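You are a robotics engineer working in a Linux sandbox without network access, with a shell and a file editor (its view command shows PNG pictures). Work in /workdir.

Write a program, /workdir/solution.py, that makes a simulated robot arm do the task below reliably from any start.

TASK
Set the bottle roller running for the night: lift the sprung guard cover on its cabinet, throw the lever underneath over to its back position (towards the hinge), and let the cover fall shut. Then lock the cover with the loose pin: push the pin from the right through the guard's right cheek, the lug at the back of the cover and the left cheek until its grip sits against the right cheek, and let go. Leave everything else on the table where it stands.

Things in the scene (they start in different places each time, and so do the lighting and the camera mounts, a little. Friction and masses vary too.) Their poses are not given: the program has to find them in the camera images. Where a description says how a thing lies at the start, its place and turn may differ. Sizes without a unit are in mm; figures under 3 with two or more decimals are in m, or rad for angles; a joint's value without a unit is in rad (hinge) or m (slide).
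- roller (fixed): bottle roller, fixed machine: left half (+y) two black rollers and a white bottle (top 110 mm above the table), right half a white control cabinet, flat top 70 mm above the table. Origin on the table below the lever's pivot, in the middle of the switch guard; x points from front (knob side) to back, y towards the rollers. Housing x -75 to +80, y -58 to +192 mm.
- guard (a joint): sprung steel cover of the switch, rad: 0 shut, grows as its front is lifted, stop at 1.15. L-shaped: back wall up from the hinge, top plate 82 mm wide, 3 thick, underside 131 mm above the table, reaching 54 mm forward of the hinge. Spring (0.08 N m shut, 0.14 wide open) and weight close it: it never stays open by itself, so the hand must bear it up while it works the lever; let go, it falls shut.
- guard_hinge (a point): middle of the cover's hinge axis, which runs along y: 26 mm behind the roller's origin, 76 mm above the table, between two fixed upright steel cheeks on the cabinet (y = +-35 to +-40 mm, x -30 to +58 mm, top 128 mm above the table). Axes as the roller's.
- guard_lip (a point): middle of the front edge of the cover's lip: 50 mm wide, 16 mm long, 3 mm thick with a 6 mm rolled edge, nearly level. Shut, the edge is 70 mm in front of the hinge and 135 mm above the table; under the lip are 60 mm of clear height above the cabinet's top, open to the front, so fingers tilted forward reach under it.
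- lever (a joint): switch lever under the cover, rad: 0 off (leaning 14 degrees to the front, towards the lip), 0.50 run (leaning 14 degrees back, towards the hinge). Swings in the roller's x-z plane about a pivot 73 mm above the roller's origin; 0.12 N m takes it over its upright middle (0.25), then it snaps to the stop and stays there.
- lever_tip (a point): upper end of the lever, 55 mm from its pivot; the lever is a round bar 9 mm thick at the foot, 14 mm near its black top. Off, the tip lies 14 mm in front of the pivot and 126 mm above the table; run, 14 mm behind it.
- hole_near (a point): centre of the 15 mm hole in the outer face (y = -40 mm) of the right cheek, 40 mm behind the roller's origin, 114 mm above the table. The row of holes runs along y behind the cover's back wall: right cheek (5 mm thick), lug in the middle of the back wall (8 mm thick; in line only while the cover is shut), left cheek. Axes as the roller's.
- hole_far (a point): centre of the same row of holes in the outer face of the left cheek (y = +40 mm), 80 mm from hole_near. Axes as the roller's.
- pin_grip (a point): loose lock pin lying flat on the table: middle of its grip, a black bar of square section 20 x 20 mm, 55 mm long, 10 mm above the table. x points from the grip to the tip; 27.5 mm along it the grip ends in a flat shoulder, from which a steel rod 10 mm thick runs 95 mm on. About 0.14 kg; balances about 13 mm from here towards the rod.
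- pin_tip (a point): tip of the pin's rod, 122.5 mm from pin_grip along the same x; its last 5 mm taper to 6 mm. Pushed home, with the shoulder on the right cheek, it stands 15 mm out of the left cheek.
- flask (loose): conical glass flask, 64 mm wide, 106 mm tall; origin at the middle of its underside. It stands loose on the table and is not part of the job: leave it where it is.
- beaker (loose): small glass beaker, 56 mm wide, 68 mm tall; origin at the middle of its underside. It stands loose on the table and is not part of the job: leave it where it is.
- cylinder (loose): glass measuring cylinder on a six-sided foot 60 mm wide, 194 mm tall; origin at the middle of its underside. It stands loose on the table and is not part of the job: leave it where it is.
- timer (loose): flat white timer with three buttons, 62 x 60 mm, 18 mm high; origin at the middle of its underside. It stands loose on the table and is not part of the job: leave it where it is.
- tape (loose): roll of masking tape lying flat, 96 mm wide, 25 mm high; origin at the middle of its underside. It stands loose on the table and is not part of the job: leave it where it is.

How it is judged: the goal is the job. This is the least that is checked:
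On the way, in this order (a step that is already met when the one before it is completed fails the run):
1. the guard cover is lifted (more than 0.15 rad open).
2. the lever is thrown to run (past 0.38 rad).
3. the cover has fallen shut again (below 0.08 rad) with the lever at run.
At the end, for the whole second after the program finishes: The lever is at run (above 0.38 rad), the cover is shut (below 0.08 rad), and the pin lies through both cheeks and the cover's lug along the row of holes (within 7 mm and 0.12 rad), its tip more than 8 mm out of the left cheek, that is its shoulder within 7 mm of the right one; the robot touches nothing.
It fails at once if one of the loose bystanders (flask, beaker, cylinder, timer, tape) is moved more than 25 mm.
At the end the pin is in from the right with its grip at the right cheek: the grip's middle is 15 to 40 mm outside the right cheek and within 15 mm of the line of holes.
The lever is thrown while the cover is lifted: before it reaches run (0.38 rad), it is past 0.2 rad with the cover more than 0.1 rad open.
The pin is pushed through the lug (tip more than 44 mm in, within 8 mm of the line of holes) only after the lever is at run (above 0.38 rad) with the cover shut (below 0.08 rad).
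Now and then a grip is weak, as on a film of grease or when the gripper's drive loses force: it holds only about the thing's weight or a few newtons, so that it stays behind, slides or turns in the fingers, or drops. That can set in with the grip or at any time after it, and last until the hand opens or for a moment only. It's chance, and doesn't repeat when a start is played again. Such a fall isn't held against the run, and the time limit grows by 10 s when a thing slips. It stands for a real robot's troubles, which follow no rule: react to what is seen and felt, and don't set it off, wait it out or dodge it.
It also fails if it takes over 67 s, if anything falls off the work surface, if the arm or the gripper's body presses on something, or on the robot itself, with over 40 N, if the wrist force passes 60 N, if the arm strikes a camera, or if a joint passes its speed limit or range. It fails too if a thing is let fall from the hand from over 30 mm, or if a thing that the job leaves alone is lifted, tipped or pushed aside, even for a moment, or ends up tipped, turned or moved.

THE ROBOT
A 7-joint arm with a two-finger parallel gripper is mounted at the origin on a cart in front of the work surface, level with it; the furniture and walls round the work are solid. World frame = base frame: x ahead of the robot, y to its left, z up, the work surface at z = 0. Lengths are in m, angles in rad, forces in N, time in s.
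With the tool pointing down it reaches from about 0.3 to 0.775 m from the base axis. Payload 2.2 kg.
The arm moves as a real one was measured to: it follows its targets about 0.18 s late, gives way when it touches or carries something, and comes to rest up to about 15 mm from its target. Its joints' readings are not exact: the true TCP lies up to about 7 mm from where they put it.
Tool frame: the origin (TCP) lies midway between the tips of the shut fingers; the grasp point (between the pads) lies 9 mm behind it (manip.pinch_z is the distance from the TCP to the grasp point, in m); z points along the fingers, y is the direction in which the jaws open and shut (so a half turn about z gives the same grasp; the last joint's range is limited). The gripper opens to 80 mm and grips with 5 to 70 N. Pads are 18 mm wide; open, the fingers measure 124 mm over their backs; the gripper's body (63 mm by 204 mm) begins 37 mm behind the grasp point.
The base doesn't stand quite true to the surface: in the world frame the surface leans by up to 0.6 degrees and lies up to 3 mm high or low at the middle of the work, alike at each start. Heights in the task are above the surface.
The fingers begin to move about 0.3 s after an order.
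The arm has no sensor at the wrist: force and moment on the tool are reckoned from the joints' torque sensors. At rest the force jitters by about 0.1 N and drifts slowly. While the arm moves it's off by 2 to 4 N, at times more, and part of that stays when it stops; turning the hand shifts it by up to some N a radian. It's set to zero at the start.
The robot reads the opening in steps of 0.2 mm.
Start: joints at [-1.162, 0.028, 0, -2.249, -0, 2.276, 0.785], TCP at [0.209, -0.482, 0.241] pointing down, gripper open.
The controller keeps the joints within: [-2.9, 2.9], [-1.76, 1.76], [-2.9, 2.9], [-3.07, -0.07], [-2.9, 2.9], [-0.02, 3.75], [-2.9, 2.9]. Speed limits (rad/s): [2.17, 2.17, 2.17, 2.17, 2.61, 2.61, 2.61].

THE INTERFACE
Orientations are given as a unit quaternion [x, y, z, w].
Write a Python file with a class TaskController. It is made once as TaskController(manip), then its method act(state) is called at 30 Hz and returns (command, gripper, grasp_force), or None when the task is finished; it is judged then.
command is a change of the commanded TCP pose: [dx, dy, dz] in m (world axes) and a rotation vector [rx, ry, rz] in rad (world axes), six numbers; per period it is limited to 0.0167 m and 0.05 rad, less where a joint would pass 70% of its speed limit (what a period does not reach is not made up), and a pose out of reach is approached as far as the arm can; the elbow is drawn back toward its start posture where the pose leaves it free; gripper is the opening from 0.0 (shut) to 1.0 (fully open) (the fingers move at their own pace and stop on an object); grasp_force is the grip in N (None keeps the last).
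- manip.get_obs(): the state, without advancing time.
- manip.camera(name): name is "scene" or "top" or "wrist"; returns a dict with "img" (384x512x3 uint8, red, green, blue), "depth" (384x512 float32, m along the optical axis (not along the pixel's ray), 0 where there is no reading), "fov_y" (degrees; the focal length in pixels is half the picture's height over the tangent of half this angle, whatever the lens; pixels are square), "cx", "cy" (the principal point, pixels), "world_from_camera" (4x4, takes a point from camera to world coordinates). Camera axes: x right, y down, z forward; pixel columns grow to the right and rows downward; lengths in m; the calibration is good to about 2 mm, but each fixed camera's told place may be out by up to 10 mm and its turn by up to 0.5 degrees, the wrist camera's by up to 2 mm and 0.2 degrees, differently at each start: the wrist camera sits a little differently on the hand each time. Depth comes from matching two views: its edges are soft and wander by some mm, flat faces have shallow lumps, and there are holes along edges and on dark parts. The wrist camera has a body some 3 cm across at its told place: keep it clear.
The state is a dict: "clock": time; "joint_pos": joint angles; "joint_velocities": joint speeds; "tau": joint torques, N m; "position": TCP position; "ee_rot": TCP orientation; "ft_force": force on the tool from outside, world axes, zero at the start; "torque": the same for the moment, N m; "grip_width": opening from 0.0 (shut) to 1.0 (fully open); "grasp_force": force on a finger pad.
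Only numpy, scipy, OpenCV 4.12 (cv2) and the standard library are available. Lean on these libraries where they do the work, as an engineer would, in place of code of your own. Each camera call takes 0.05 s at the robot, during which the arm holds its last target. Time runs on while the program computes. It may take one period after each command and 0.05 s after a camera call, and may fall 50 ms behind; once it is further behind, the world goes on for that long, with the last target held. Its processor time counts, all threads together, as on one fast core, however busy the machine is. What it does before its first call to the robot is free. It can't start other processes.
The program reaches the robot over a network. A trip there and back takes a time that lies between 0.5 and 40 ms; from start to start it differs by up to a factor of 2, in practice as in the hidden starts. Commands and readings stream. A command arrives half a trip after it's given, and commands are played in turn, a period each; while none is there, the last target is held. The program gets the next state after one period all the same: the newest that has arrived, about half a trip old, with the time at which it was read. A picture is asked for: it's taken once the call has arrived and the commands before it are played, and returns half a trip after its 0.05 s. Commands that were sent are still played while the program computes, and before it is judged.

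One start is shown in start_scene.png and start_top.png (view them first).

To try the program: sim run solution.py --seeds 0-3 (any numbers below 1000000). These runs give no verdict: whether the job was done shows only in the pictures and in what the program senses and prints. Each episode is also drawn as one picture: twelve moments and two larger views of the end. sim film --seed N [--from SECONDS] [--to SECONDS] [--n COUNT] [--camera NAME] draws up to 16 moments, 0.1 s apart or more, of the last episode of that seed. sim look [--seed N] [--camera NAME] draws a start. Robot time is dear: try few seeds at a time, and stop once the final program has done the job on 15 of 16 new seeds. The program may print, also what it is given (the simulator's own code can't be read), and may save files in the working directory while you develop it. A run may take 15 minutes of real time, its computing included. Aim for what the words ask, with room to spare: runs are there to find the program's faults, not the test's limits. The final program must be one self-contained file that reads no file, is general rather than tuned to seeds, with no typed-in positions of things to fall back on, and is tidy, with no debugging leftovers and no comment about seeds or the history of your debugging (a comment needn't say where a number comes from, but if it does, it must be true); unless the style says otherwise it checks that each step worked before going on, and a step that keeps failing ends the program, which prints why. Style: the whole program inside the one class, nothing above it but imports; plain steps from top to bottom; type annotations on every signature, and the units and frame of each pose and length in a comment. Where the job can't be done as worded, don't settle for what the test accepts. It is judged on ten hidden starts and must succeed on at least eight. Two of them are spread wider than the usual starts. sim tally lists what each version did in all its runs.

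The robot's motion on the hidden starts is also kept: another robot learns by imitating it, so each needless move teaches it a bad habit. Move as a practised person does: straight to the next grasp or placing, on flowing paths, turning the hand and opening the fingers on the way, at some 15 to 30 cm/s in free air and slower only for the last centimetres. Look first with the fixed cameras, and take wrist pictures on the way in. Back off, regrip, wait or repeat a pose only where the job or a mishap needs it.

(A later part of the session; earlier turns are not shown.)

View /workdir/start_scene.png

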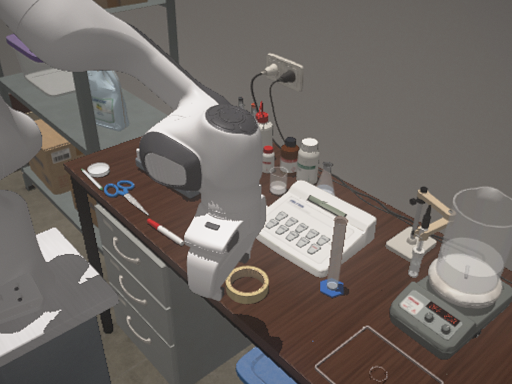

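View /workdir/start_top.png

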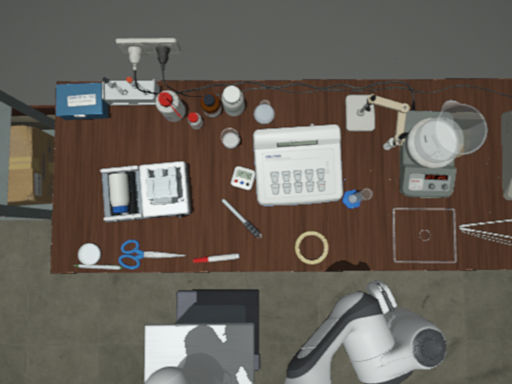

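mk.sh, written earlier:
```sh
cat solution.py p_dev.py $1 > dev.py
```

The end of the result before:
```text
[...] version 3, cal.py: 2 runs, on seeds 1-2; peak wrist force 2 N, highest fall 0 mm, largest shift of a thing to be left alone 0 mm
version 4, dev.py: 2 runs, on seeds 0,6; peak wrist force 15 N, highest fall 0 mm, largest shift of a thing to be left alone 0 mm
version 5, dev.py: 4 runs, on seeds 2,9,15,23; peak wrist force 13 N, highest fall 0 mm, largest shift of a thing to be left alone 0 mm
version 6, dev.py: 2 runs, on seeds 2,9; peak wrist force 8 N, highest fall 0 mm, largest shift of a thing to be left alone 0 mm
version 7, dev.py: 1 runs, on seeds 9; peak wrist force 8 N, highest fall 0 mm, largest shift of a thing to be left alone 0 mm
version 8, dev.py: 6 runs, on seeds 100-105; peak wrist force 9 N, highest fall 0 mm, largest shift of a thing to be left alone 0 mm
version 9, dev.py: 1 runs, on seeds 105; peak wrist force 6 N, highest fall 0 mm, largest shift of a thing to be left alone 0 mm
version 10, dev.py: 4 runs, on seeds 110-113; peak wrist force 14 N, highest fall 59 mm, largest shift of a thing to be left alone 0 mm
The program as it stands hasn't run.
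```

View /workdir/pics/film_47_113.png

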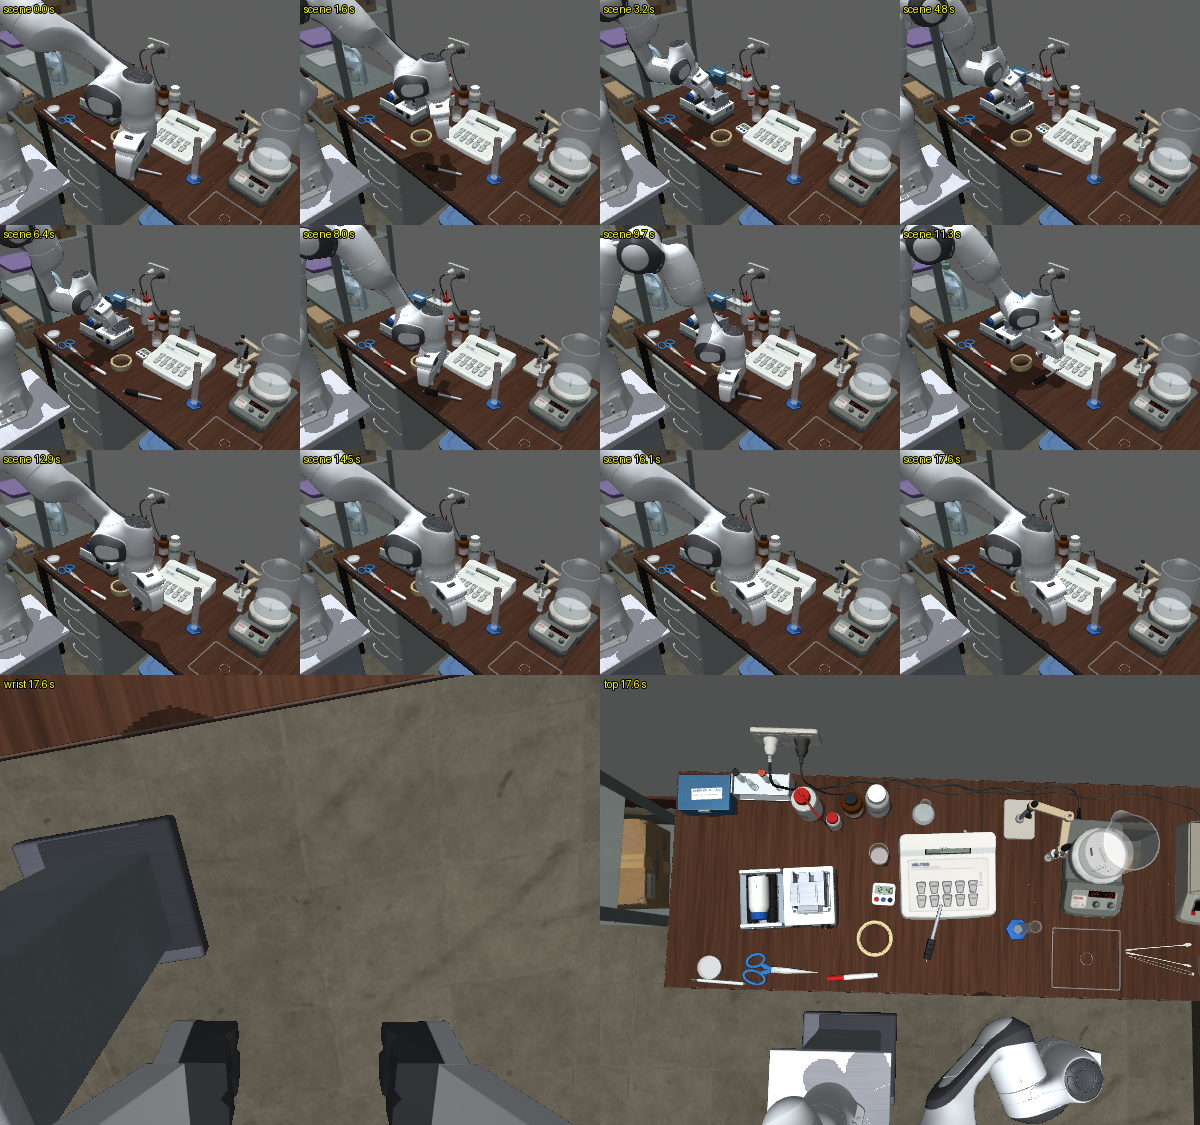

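```bash
cd /workdir && sed -n 245,480p solution.py
```

```bash
cd /workdir && sed -n 480,700p solution.py; cat p_dev.py f_drop.py mk.sh ed.py dv.py
```

```text

    def _slide_pin_clear(self) -> Generator[tuple, None, bool]:
        """Take a hemmed-in pin by its rod and slide it to where its grip is in reach; tell whether it went."""
        for hold in (0.05, 0.07, 0.09, 0.11):  # m, pin frame
            room, self.side, grasp = self._choose_grasp(self.pin, hold)
            shift = self._free_slide(hold, grasp) if room > 0.008 and grasp[2] == 0 else None
            if shift is not None:
                break
        else:
            raise RuntimeError("the pin lies too close to other things for the hand to reach it")
        if not (yield from self._grip_pin(hold, grasp)):
            return False
        self._head_for(self.grasp + np.r_[shift[:2], 0.002, 0, 0, 0], speed=0.12, ramp=0.35)
        yield from self._wait(lambda: self._time_left() < 0.05, 4.0)
        self.opening = self.OPEN
        yield from self._wait(lambda: self.width > 0.02, 1.5)
        self.pin[:2] += shift[:2]
        return True

    def _free_slide(self, hold: float, grasp: tuple[float, float, float]) -> np.ndarray | None:
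        """The shortest free shift (m, world) of the pin, held hold (m) along, that brings its grip in reach."""
        points = self._obstacles_near(self.pin, 0.33)
        start = self._grasp_pose(self.pin, hold, *grasp)
        needed = np.minimum(self._clearances(start, points, hold), 0.012) - 0.002
        ends = self._to_world(self.pin, [[-self.SHOULDER, 0, 0], [self.TIP, 0, 0]])
        for length in (0.04, 0.06, 0.08, 0.11):
            for heading in self.pin[3] + np.radians([0, 30, -30, 60, -60, 90, -90, 135, -135, 180]):
                shift = length * np.array([np.cos(heading), np.sin(heading), 0, 0, 0, 0])
                there = self._grasp_pose(self.pin + shift[:4], self.HOLD, *grasp)
                if ((ends[:, 0].min() + shift[0] > self.table_front + 0.02 or shift[0] >= 0)
                        and self._clearances(there, points).min(initial=1.0) > 0.01
                        and all((self._clearances(start + part * shift, points, hold) > needed).all()
                                for part in (0.25, 0.5, 0.75, 1.0))):
                    return shift[:3]
        return None

    def _pick_up_pin(self) -> Generator[tuple, None, bool]:
        """Take the pin by its grip; tell whether it is well held."""
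        if self._choose_grasp(self.pin, self.HOLD)[0] < 0.002 and not (yield from self._slide_pin_clear()):
            return False
        room, self.side, grasp = self._choose_grasp(self.pin, self.HOLD)
        return room > 0 and (yield from self._grip_pin(self.HOLD, grasp)) and self._measure_held_pin() is not None

    def _holding(self) -> bool:
        """Whether the fingers are shut on something as thick as the pin's grip."""
        return 0.017 < self.width < 0.024

    def _at_hole(self, depth: float, offset: tuple[float, float] = (0.0, 0.0)) -> np.ndarray:
        """Hand pose with the pin along the holes, its tip depth (m) in and offset (m, roller x and z) aside."""
        pose = np.array([0, 0, 0, self.roller[3] + self.side * np.pi / 2, -self.side * self.pitch, 0])
        tip = self._to_world(self.roller, self.HOLE + [offset[0], depth, offset[1]])
        pose[:3] = tip - self._matrix(pose)[:3, :3] @ self.tip
        return pose

    def _tip_from_hole(self) -> np.ndarray:
        """The held pin's tip from the right cheek's hole (m, roller axes)."""
        return self._to_frame(self.roller, self.hand[:3, 3] + self.hand[:3, :3] @ self.tip) - self.HOLE

    def _carry_pin(self) -> Generator[tuple, None, bool]:
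        """Bring the pin's tip before the hole; tell whether the pin is still well in the fingers."""
        self._travel(self._at_hole(-0.04), self._at_hole(-0.014), self.HOLD)
        yield from self._wait(lambda: self.hand[2, 3] > self.grasp[2] + 0.015 or self.state["grasp_force"] < 20, 2.0)
        if self.state["grasp_force"] < 20:
            return False
        slid = self._measure_held_pin()
        if slid is None or slid > 0.003:
            return False
        yield from self._wait(lambda: self._time_left() < 0.6 or not self._holding(), 10.0)
        if self._measure_held_pin() is None:
            return False
        self._head_for(self._at_hole(-0.014), speed=0.1, ramp=0.3)
        return True

    def _line_up(self, offset: tuple[float, float]) -> Generator[tuple, None, bool]:
        """Put the tip in line, offset (m, roller x and z) from the hole; tell whether the pin sits still."""
        for _ in range(3):
            yield from self._wait(lambda: self._time_left() <= 0 or not self._holding(), 4.0)
            slid = self._measure_held_pin()
            if slid is None:
                return False
            if slid < 0.0015:
                yield from self._wait(lambda: np.linalg.norm(self._tip_from_hole()[::2] - offset) < 0.002, 1.5)
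                return True
            self._head_for(self._at_hole(-0.014, offset), speed=0.08, ramp=0.25)
        return False

    def _push(self) -> Generator[tuple, None, bool]:
        """Follow the path along the holes until the pin stops; tell whether it has come all the way."""
        inward = self._to_world(np.r_[0, 0, 0, self.roller[3]], [0, 1, 0])
        yield from self._wait(lambda: self._time_left() < (-0.1 if self._tip_from_hole()[1] > self.HOME - 0.003 else -0.4)
                              or self.behind @ inward > 0.009 or not self._holding(), 6.0)
        self._halt()
        return self._holding() and self._tip_from_hole()[1] > self.HOME - 0.008

    def _insert_pin(self) -> Generator[tuple, None, bool]:
        """Push the pin through the holes, feeling round for them if it is stopped; tell whether it is in."""
        offsets = [(0, 0), (0, 0.004), (0, -0.004), (0.004, 0), (-0.004, 0),
                   (0.005, 0.005), (-0.005, -0.005), (0.005, -0.005), (-0.005, 0.005)]  # m, roller x and z
        for offset, next_offset in zip(offsets, offsets[1:] + offsets[:1]):
            if not (yield from self._line_up(offset)):
                return False
            self._head_for(self._at_hole(0.01, offset), speed=0.04, ramp=0.25)
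            self._head_for(self._at_hole(self.HOME + 0.001, offset), speed=0.1, ramp=0.4, overlap=0.4)
            if (yield from self._push()):
                return True
            self._head_for(self._at_hole(-0.014, offset), speed=0.1, ramp=0.25)
            self._head_for(self._at_hole(-0.014, next_offset), ramp=0.2, overlap=0.2)
            yield from self._wait(lambda: self._time_left() <= 0, 4.0)
        raise RuntimeError("the pin does not go into the holes")

    def _leave_pin_home(self) -> Generator[tuple, None, bool]:
        """Let go, rise and see that the pin is home, pushing it again if short; tell whether it is in the holes."""
        for _ in range(3):
            self.opening = self.OPEN
            yield from self._wait(lambda: self.width > 0.024, 1.5)
            self._head_for(self.goal + [0, 0, 0.07, 0, 0, 0], speed=0.2, ramp=0.35)
            yield from self._wait(lambda: self._time_left() < -0.15, 3.0)
            seen = self._measure_pin_in_holes(self._picture("wrist"))
            if seen is None:
                return False
            depth, rise, pitch = seen
            if depth > self.HOME - 0.004:
                return True
            # Take the pin as it hangs in the holes, then level it and push.
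            self.tip, self.pitch = np.array([self.side * (self.TIP - self.HOLD), 0, -0.006]), 0.0
            regrip = self._at_hole(depth, (0.0, rise))
            regrip[4] += self.side * pitch
            regrip[2] -= (self.TIP - self.HOLD) * pitch
            self._head_for(np.r_[regrip[:2], self.goal[2], regrip[3:]], ramp=0.25)
            self._head_for(regrip, speed=0.1, ramp=0.35, overlap=0.2)
            yield from self._wait(lambda: self._time_left() < -0.3, 4.0)
            self.opening = 0.0
            yield from self._wait(lambda: self.state["grasp_force"] > 20, 1.0)
            self._head_for(self._at_hole(depth), ramp=0.25)
            self._head_for(self._at_hole(self.HOME + 0.001), speed=0.05, ramp=0.25, overlap=0.0)
            yield from self._push()
        raise RuntimeError("the pin does not go home")

    def _recover_pin(self) -> Iterator[tuple]:
        """After a slip: lay the pin back where it was if it is still in the fingers, else find where it fell."""
        self._halt()
        if self.opening == 0 and self.width > 0.006:
            print("The pin is badly held: laying it down for a new grip.")
            above = self.grasp + [0, 0, min(0.03, max(0.0, self.goal[2] - self.grasp[2])), 0, 0, 0]
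            self._travel(above, above, self.HOLD)
            self._head_for(self.grasp, speed=0.06, ramp=0.3, overlap=0.45)
            yield from self._wait(lambda: self._time_left() < 0.3 or self.width < 0.006, 10.0)
            self.grip_force = 15.0  # gently, so that the table can lay the pin flat
            yield from self._wait(lambda: self._time_left() < -0.2 or self.behind[2] < -0.012
                                  or self.width < 0.006, 3.0)
            self._halt()
            if self.width > 0.006:
                self.opening = self.OPEN
                yield from self._wait(lambda: self.width > 0.03, 1.5)
                return
        print("The pin is not in the fingers: looking for it.")
        self.opening = self.OPEN
        if np.linalg.norm(self.hand[:2, 3] - self.pin[:2]) < 0.05:
            self._head_for(np.r_[self.goal[:2], max(self.goal[2], 0.06), self.goal[3:]], ramp=0.3)
            yield from self._wait(lambda: self._time_left() <= 0 and self.width > 0.03, 1.5)
            pin = self._measure_pin(self._picture("wrist"), self.pin)
            if pin is not None:
                self.pin = pin
                return
        # Draw aside until the top camera shows the pin at rest.
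        aside = np.r_[self.start[:3], np.clip(self.goal[3], -2.2, 1.6), 0, 0]
        self._travel(aside, aside)
        last = None
        for _ in range(16):
            yield from self._wait(lambda: False, 0.3)
            pin = self._find_pin(self._picture("top"))
            if pin is not None and last is not None and np.linalg.norm(pin[:2] - last[:2]) < 0.012:
                self.pin = pin
                self._halt()
                return
            last = pin
        raise RuntimeError("the pin is not to be seen lying on the table")

    # ------------------------------------------------------------------ moving

    def _kinematics(self, joints: np.ndarray) -> tuple[np.ndarray, np.ndarray]:
        """The tool's 4x4 pose (m, world) and its Jacobian (world axes) for joint angles (rad)."""
        pose, axes, origins = np.eye(4), [], []
        for (a, d, alpha), angle in zip(self.LINKS, [*joints, -np.pi / 4]):
            ca, sa, c, s = np.cos(alpha), np.sin(alpha), np.cos(angle), np.sin(angle)
            pose = pose @ [[c, -s, 0, a], [s * ca, c * ca, -sa, -d * sa], [s * sa, c * sa, ca, d * ca], [0, 0, 0, 1]]
            axes.append(pose[:3, 2])
            origins.append(pose[:3, 3])
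        axes, origins = np.array(axes[:7]), np.array(origins[:7])
        return pose, np.vstack([np.cross(axes, pose[:3, 3] - origins).T, axes.T])

    def _hand_pose(self, near_yaw: float) -> np.ndarray:
        """The present hand pose (m, rad, world), its yaw within half a turn of near_yaw (rad)."""
        yaw, pitch, roll = Rotation.from_matrix(self.hand[:3, :3] * [1, -1, -1]).as_euler("ZYX")
        return np.r_[self.hand[:3, 3], near_yaw + (yaw - near_yaw + np.pi) % (2 * np.pi) - np.pi, -pitch, roll]

    @staticmethod
    def _matrix(pose: np.ndarray) -> np.ndarray:
        """A hand pose (m, rad, world) as a 4x4 matrix."""
        matrix = np.eye(4)
        matrix[:3, :3] = Rotation.from_euler("ZYX", [pose[3], -pose[4], np.pi + pose[5]]).as_matrix()
        matrix[:3, 3] = pose[:3]
        return matrix

    @staticmethod
    def _change(start: np.ndarray, end: np.ndarray) -> np.ndarray:
        """Shift (m) and rotation vector (rad), world axes, from one 4x4 pose to another."""
        return np.r_[end[:3, 3] - start[:3, 3], Rotation.from_matrix(end[:3, :3] @ start[:3, :3].T).as_rotvec()]

    @staticmethod
    def _changed(start: np.ndarray, change: np.ndarray) -> np.ndarray:
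        """A 4x4 pose after a shift (m) and a rotation vector (rad), world axes."""
        end = start.copy()
        end[:3, :3] = Rotation.from_rotvec(change[3:]).as_matrix() @ start[:3, :3]
        end[:3, 3] += change[:3]
        return end

    def _head_for(self, goal: np.ndarray, speed: float = 0.28, ramp: float = 0.45, overlap: float = np.inf) -> None:
        """Add a stroke to a hand pose (m, rad, world); strokes that run at the same time add up and blend.

        speed: m/s; ramp: s to gather speed and to lose it; overlap: s before the path's end that it begins.
        """
        change = goal - self.goal
        cruise = max(np.linalg.norm(change[:3]) / speed, np.linalg.norm(change[3:]) / 1.35, ramp)
        self.strokes.append((change, self.path_time + max(0.0, self._time_left() - overlap), cruise, ramp))
        self.goal = np.array(goal, float)

    def _planned(self, time: float) -> np.ndarray:
        """The hand pose (m, rad, world) that the strokes add up to at a time (s) along the path."""
        pose = self.goal.copy()
        for change, start, cruise, ramp in self.strokes:
            if time < start + cruise + ramp:
                since = time - start - np.array([0, cruise])
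                rising = np.clip(since, 0, ramp)
                run = rising / 2 - ramp / (2 * np.pi) * np.sin(np.pi * rising / ramp) + np.maximum(since - ramp, 0)
                pose -= change * (1 - (run[0] - run[1]) / cruise)
```

```text
                pose -= change * (1 - (run[0] - run[1]) / cruise)
        return pose

    def _time_left(self) -> float:
        """Time (s) until the last stroke ends; negative once it has."""
        return max((start + cruise + ramp - self.path_time for _, start, cruise, ramp in self.strokes), default=0.0)

    def _halt(self) -> None:
        """Drop the rest of the path and come smoothly to rest, without pressing on what holds the hand back."""
        plan = self._planned(self.path_time)
        speed = (self._planned(self.path_time + self.PERIOD) - plan) / self.PERIOD
        self.goal, self.strokes = plan, []
        if np.linalg.norm(speed[:3]) > 0.11 or np.linalg.norm(speed[3:]) > 0.3:
            self.strokes.append((speed * 0.3, self.path_time - 0.3, 0.3, 0.3))
            self.goal = plan + speed * 0.15
        else:
            self._head_for(np.r_[self.hand[:3, 3], plan[3:]], ramp=0.1)

    def _obstacles_near(self, place: np.ndarray, radius: float) -> np.ndarray:
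        """The obstacle points (m, world) within a radius (m) of a place (m, world), seen from above."""
        return self.obstacles[np.linalg.norm(self.obstacles[:, :2] - place[:2], axis=1) < radius]

    def _clearances(self, pose: np.ndarray, points: np.ndarray, hold: float | None = None) -> np.ndarray:
        """Room (m) from each point (m, world) to the hand at a hand pose, and to the pin if held hold (m) along."""
        pin_box = () if hold is None else ((self.side * (0.044 - hold), 0.08, 0.01, 0.004),)
        # A point stands for the column below it, so it is also tried at the height of the body's lower end.
        columns = np.stack([points, np.minimum(points, [np.inf, np.inf, pose[2] + 0.075])])
        x, y, z = np.moveaxis((columns - pose[:3]) @ self._matrix(pose)[:3, :3], -1, 0)
        room = np.min([np.maximum(np.maximum(np.abs(x - middle) - half_x, np.abs(y) - half_y), z - lower)
                       for middle, half_x, half_y, lower in self.HAND_BOXES + pin_box], axis=(0, 1))
        return room - 0.012 * (points[:, 2] > 0.16)  # tall things tip easily and get a wider berth

    def _travel(self, via: np.ndarray, end: np.ndarray, hold: float | None = None) -> None:
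        """Plan the lowest, roundest path that is clear: up, over to above via, down to end (hand poses).

        hold: m along the pin at which it is carried, None with an empty hand.
        """
        start, strokes = self.goal, self.strokes
        distance, turn = np.linalg.norm((end - start)[:2]), abs(end[3] - start[3])
        if distance < 0.025 and turn < 0.3:
            self._head_for(end, speed=0.15, ramp=0.3)
            return
        points = self._obstacles_near((start + end) / 2, distance / 2 + 0.16)
        needed = np.minimum(np.minimum(*(self._clearances(pose, points, hold) for pose in (start, end))), 0.021)
        # Routes: [height to rise to first, height above via (m, world), s by which the strokes overlap].
        low = max(via[2], np.clip(start[2], 0.11, 0.13))
        routes = [(0.07, low, 0.55), (0.11, low, 0.45), (0.07, 0.16, 0.45), (0.16, low, 0.45), (0.16, 0.16, 0.4),
                  (0.16, 0.19, 0.25), (0.225, low, 0.4), (0.225, 0.16, 0.4), (0.225, 0.225, 0.2)]
        if distance < 0.12 and turn < 0.3 and start[2] < end[2]:
            routes.insert(0, (end[2], end[2], 0.3))
        for first, second, overlap in routes:
            self.goal, self.strokes = start, list(strokes)
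            if start[2] < first:
                self._head_for(np.r_[start[:2], first, start[3:]], ramp=0.35, overlap=0.2)
            self._head_for(np.r_[via[:2], second, via[3:]], overlap=min(overlap, 0.35))
            if not np.allclose(self.goal, end):
                self._head_for(end, speed=0.18, overlap=overlap)
            if all((self._clearances(self._planned(self.path_time + time), points, hold) > needed - 0.005).all()
                   for time in np.arange(0, self._time_left(), 0.1)):
                return

    def _step(self) -> Iterator[tuple]:
        """Play one period of the path, making up for the arm's friction and sag."""
        # Slow the path where a joint would go too fast, as the robot drops what it cannot do in a period.
        ahead = np.linalg.pinv(self.jacobian, rcond=1e-2) @ self._change(self.read_hand, self.commanded)
        jacobian = self._kinematics(self.state["joint_pos"] + ahead)[1]
        to_joints = np.linalg.pinv(jacobian, rcond=1e-3)
        wanted = self._change(*(self._matrix(self._planned(self.path_time + t)) for t in (0, self.PERIOD)))
        joint_speeds = to_joints @ wanted / self.PERIOD
        self.path_time += self.PERIOD / max(1.0, np.abs(joint_speeds / self.JOINT_SPEEDS).max() / 0.6,
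                                            np.linalg.norm(wanted[3:]) / 0.046)
        plan = self._planned(self.path_time)

        # Compare the hand with where its usual lag would put it; the comparison is good at low speed.
        self.recent = self.recent[-30:] + [np.r_[self.state["clock"], plan]]
        clocks, *columns = np.array(self.recent).T
        expected = np.array([np.interp(clocks[-1] - self.LAGS, clocks, column).mean() for column in columns])
        error = self._change(self.hand, self._matrix(expected))
        self.behind = error[:3]
        trust = 1 / (1 + (np.linalg.norm((plan - expected) * [1, 1, 1, 0.2, 0.2, 0.2]) / 0.032) ** 2)
        self.trim += self.PERIOD * (2.0 * trust * error - (1 - trust) * self.trim)
        self.trim = np.clip(self.trim, -self.TRIM_LIMIT, self.TRIM_LIMIT)

        # Lean on each joint, the way it should turn, by as much as its friction takes.
        turning = np.clip((joint_speeds + 2.4 * trust * to_joints @ error) / 0.033, -1, 1)
        self.leaning += 0.26 * (turning - np.abs(turning) * self.leaning)
        stiffness = np.diag(self.JOINT_STIFFNESS) + jacobian.T @ (self.HAND_STIFFNESS[:, None] * jacobian)
        lean = jacobian @ np.linalg.solve(stiffness, self.JOINT_FRICTION * self.leaning)

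        target = self._changed(self._matrix(plan), lean + self.trim + 0.8 * trust * error)
        command = self._change(self.commanded, np.linalg.inv(self.true_from_read) @ target)
        command /= max(1.0, np.linalg.norm(command[:3]) / 0.016, np.linalg.norm(command[3:]) / 0.049,
                       np.abs(to_joints @ command / self.PERIOD / self.JOINT_SPEEDS).max() / 0.66)
        self.commanded = self._changed(self.commanded, command)
        yield command, self.opening / 0.08, self.grip_force

    def _wait(self, done: Callable[[], bool], timeout: float) -> Iterator[tuple]:
        """Play the path until done(), for at most timeout (s)."""
        end = self.state["clock"] + timeout
        while not done() and self.state["clock"] < end:
            yield from self._step()

    # ------------------------------------------------------------------ pictures

    def _picture(self, name: str) -> dict[str, Any]:
        """Take a picture; add its cloud (m, world), log brightness and tint (0 is grey)."""
        shot = self.manip.camera(name)
        pose = np.array(shot["world_from_camera"], float)
        if name == "wrist":
            pose = self.true_from_read @ pose
        pose[:3, 3] += pose[:3, :3] @ self.camera_shift[name]
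        self.camera_axes[name] = pose[:3, :3]
        depth = shot["depth"]
        rows, columns = depth.shape
        focal = rows / 2 / np.tan(np.radians(shot["fov_y"]) / 2)
        lens = np.array([[focal, 0, shot["cx"]], [0, focal, shot["cy"]], [0, 0, 1]])
        u, v = np.meshgrid(np.arange(columns, dtype=np.float32), np.arange(rows, dtype=np.float32))
        unproject = np.c_[pose[:3, :3] @ np.linalg.inv(lens), pose[:3, 3]]
        cloud = cv2.transform(cv2.merge([u * depth, v * depth, depth]), unproject)
        cloud[depth <= 0] = np.nan
        red, green, blue = cv2.split(shot["img"].astype(np.float32))
        fingers = (depth > 0) & (depth < 0.125) & (v > 0.76 * rows)
        return {
            "pose": pose,
            "project": lens @ np.linalg.inv(pose)[:3],
            "cloud": cloud,
            "bright": np.log((red + green + blue) / 3 + 8),
            "tint": np.minimum(np.abs(red - blue) / (red + blue + 4), 0.2),
            "fingers": cv2.dilate(fingers.astype(np.uint8), np.ones((15, 15))) > 0,
        }

    @staticmethod
    def _sample(picture: dict[str, Any], layer: np.ndarray, points: np.ndarray) -> np.ndarray:
        """Values of an image layer where points (m, world) appear; NaN outside or behind the fingers."""
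        flat = points.reshape(-1, points.shape[-2], 3).astype(np.float32)
        pixels = cv2.perspectiveTransform(flat, picture["project"])
        layer = np.where(picture["fingers"], np.float32(np.nan), layer)
        values = cv2.remap(layer, pixels, None, cv2.INTER_LINEAR, borderValue=np.nan)
        return values.reshape(points.shape[:-1])

    @staticmethod
    def _to_world(frame: np.ndarray, points: Any) -> np.ndarray:
        """Points (m) of an upright frame [x, y, z, yaw] (m, rad, world), in the world."""
        c, s = np.cos(frame[3]), np.sin(frame[3])
        return np.asarray(points) @ np.array([[c, s, 0], [-s, c, 0], [0, 0, 1]]) + frame[:3]

    @staticmethod
    def _to_frame(frame: np.ndarray, points: np.ndarray) -> np.ndarray:
        """World points (m) in an upright frame [x, y, z, yaw] (m, rad, world)."""
        c, s = np.cos(frame[3]), np.sin(frame[3])
        return (points - frame[:3]) @ np.array([[c, -s, 0], [s, c, 0], [0, 0, 1]])

    @staticmethod
    def _points(picture: dict[str, Any], stride: int) -> np.ndarray:
        """The valid points (m, world) of every stride-th pixel."""
        points = picture["cloud"][::stride, ::stride].reshape(-1, 3)
        return points[np.isfinite(points[:, 2])]

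    def _level(self, picture: dict[str, Any], near: np.ndarray, radius: float, band: float) -> np.ndarray | None:
        """Flat surface round a point (m, world): [slope along x, slope along y, its z there], or None."""
        offsets = self._points(picture, 4) - near
        offsets = offsets[(np.hypot(offsets[:, 0], offsets[:, 1]) < radius) & (np.abs(offsets[:, 2]) < band)]
        if len(offsets) < 150:
            return None
        terms = np.c_[offsets[:, :2], np.ones(len(offsets))]
        plane = np.array([0, 0, np.median(offsets[:, 2])])
        for tolerance in (band / 2, band / 4, band / 6):
            flat = np.abs(terms @ plane - offsets[:, 2]) < tolerance
            plane = np.linalg.lstsq(terms[flat], offsets[flat, 2], rcond=None)[0]
        return plane + [0, 0, near[2]]

    def _fit_edges(self, picture: dict[str, Any], frame: np.ndarray, edges: np.ndarray,
                   reach: float) -> np.ndarray | None:
        """Slide and turn a frame [x, y, z, yaw] (m, rad, world) until its edges lie on the picture's.

        edges: rows [x0, y0, x1, y1, z] (m, in the frame); reach: m searched to each side.
        """
        spots, tangents = [], []
        for x0, y0, x1, y1, z in edges:
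            length = np.hypot(x1 - x0, y1 - y0)
            count = max(3, int(length / 0.003))
            spots.append(np.linspace([x0, y0, z], [x1, y1, z], count))
            tangents.append(np.tile([(x1 - x0) / length, (y1 - y0) / length, 0], (count, 1)))
        spots, tangents = np.vstack(spots), np.vstack(tangents)
        normals = np.cross(tangents, [0, 0, 1])
        across = np.linspace(-reach, reach, 33)
        grid = (spots[:, None, None] + tangents[:, None, None] * np.linspace(-0.001, 0.001, 3)[:, None, None]
                + normals[:, None, None] * across[:, None])
        grid = self._to_world(frame, grid)
        contrast = 0.0
        for layer, weight in (("bright", 1.0), ("tint", 1.5)):
            profile = self._sample(picture, picture[layer], grid).mean(axis=1)
            contrast += weight * np.abs(gaussian_filter1d(profile, 1.5, axis=1, order=1))
        seen = np.isfinite(contrast).all(axis=1) & (np.nan_to_num(contrast).max(axis=1) > 0.012)
        if seen.sum() < 15:
            return None
        found = across[contrast[seen].argmax(axis=1)]
        terms = np.c_[normals[:, :2], np.cross(spots, normals)[:, 2]][seen]
        terms, found = np.vstack([terms, np.diag([0.2, 0.2, 0.02])]), np.r_[found, 0, 0, 0]
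        move = np.zeros(3)
        for scale in reach * np.array([1, 0.5, 0.25, 0.15, 0.15]):
            weights = (1 + ((terms @ move - found) / scale) ** 2) ** -0.5
            move = np.linalg.lstsq(terms * weights[:, None], found * weights, rcond=None)[0]
        return np.r_[self._to_world(frame, [move[0], move[1], 0]), frame[3] + move[2]]

    def _calibrate_wrist_camera(self) -> None:
        """Correct the wrist camera's told place by where it sees the open fingers' pads."""
        picture = self._picture("wrist")
        self.mount = np.linalg.inv(self.hand) @ picture["pose"]  # 4x4, m, tool frame: the camera's pose
        x, y, z = self._points_in_hand(picture).T
        face = (np.abs(x - self.PAD_FACE) < 0.004) & (z > -0.014) & (z < -0.006)
        pads = [face & (np.abs(y - side * 0.0475) < 0.012) for side in (-1, 1)]
        if min(pad.sum() for pad in pads) < 50:
            return
        middle = np.mean([np.percentile(y[pad], [10, 90]) for pad in pads])
        front = np.median(x[face & (np.abs(np.abs(y - middle) - 0.0475) < 0.0035)])
        shift = np.array([self.PAD_FACE - front, -middle, 0])  # m, tool frame
        self.mount[:3, 3] += shift
        self.camera_shift["wrist"] = self.mount[:3, :3].T @ shift

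    def _points_in_hand(self, picture: dict[str, Any]) -> np.ndarray:


import pickle, os, time
_Base = TaskController
class _Spy:
    def __init__(s, m, c): s.m, s.c, s.pinch_z = m, c, m.pinch_z
    def camera(s, n):
        d = s.m.camera(n); s.c.pics.append((n, d, s.c.state)); return d
    def get_obs(s): return s.m.get_obs()
class TaskController(_Base):
    def __init__(s, manip):
        s.pics=[]; s.log=[]; s.notes=[]
        super().__init__(_Spy(manip, s))
    def act(s, st):
        try: out = super().act(st)
        except Exception:
            import traceback; print(traceback.format_exc()); out=None
        s.log.append(dict(st=st, out=out, hand=s.hand, plan=s._planned(s.path_time), trim=s.trim.copy(), cmd=s.commanded))
        if out is None or (st['clock']>64 and not hasattr(s,'saved')):
            k=0; s.saved=1
            while os.path.exists(f'/workdir/data/r{k}.pkl'): k+=1
            pickle.dump(dict(log=s.log,pics=s.pics,vars={a:b for a,b in vars(s).items() if isinstance(b,(np.ndarray,dict))}),open(f'/workdir/data/r{k}.pkl','wb')); print('saved',k)
        return out
def _fmt(x):
    if isinstance(x,(tuple,list)): return '('+', '.join(_fmt(a) for a in x)+')'
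    if isinstance(x,(np.ndarray,float,np.floating)): return str(np.round(np.array(x,float),4).tolist())
    return str(x)
def _wrap(n,extra):
    f=getattr(_Base,n)
    def g(s,*a,**k):
        r=f(s,*a,**k)
        if hasattr(r,'send'):
            def h():
                v=yield from r
                print('%.1f'%s.state['clock'],n,v,_fmt(extra(s))); return v
            return h()
        print('%.1f'%s.state['clock'],n,_fmt(r),_fmt(extra(s))); return r
    setattr(TaskController,n,g)
for _n,_e in dict(_measure_roller=lambda s:s.roller,_cover_rise=lambda s:"",_throw_lever=lambda s:s._fingertips(),_grip_pin=lambda s:(s.side,s.grasp,s.width),_free_slide=lambda s:"",_measure_pin=lambda s:s.pin,_measure_held_pin=lambda s:(s.tip,s.pitch,s.width),_line_up=lambda s:s._tip_from_hole(),_push=lambda s:s._tip_from_hole(),_measure_pin_in_holes=lambda s:'',_recover_pin=lambda s:s.pin,_travel=lambda s:[round(float(x[0][2]),3) for x in s.strokes[-3:]]).items(): _wrap(_n,_e)
_st=TaskController._step
def _step(s):
    if s.opening==0 and s.width>.015 and s.width<.022 and not hasattr(s,'dropped') and hasattr(s,'grasp') and np.linalg.norm(s.hand[:2,3]-s.grasp[:2])>.03: s.dropped=s.state['clock']
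    for o in _st(s):
        yield (o[0],.4,o[2]) if hasattr(s,'dropped') and s.state['clock']<s.dropped+.15 else o
TaskController._step=_step
cat solution.py p_dev.py $1 > dev.py
s=open('solution.py').read()
def rep(a,b):
    global s
    assert s.count(a)==1,(a,s.count(a)); s=s.replace(a,b)
def between(a,b,new):
    global s
    i=s.index(a); j=s.index(b,i); s=s[:i]+new+s[j:]
def save(): open('solution.py','w').write(s)
from u import *
import sys,time
np.set_printoptions(suppress=True,linewidth=220,precision=4)
def ctl(f='cal.py'):
    g={}; exec(open(f).read(),g)
    class M:
        pinch_z=.0088
        def camera(s,n): return s.d
    c=g['_Base'](M()); return c
def setst(c,st):
    c.state=st; c.read_hand,c.jacobian=c._kinematics(st['joint_pos']); c.hand=c._kinematics(st['joint_pos']+c.JOINT_OFFSETS)[0]; c.true_from_read=c.hand@np.linalg.inv(c.read_hand)
def pic(c,e):
    setst(c,e[2]); c.manip.d=e[1]; return c._picture(e[0])
def load(k): return pickle.load(open(f'data/r{k}.pkl','rb'))
def draw(c,pic,img,frame,edges,f=1):
    for x0,y0,x1,y1,z in edges:
        p=c._to_world(frame,[[x0,y0,z],[x1,y1,z]]); q=cv2.perspectiveTransform(p[None],pic['project'])[0]
        q=((q+.5)*f-.5)*16
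        cv2.line(img,tuple(q[0].astype(int).tolist()),tuple(q[1].astype(int).tolist()),(0,255,0),1,cv2.LINE_AA,4)
def sheet(ims,n,f):
    ims=list(ims)
    while len(ims)%n: ims.append(ims[0]*0)
    cv2.imwrite(f,np.vstack([np.hstack(ims[i:i+n]) for i in range(0,len(ims),n)]))
```

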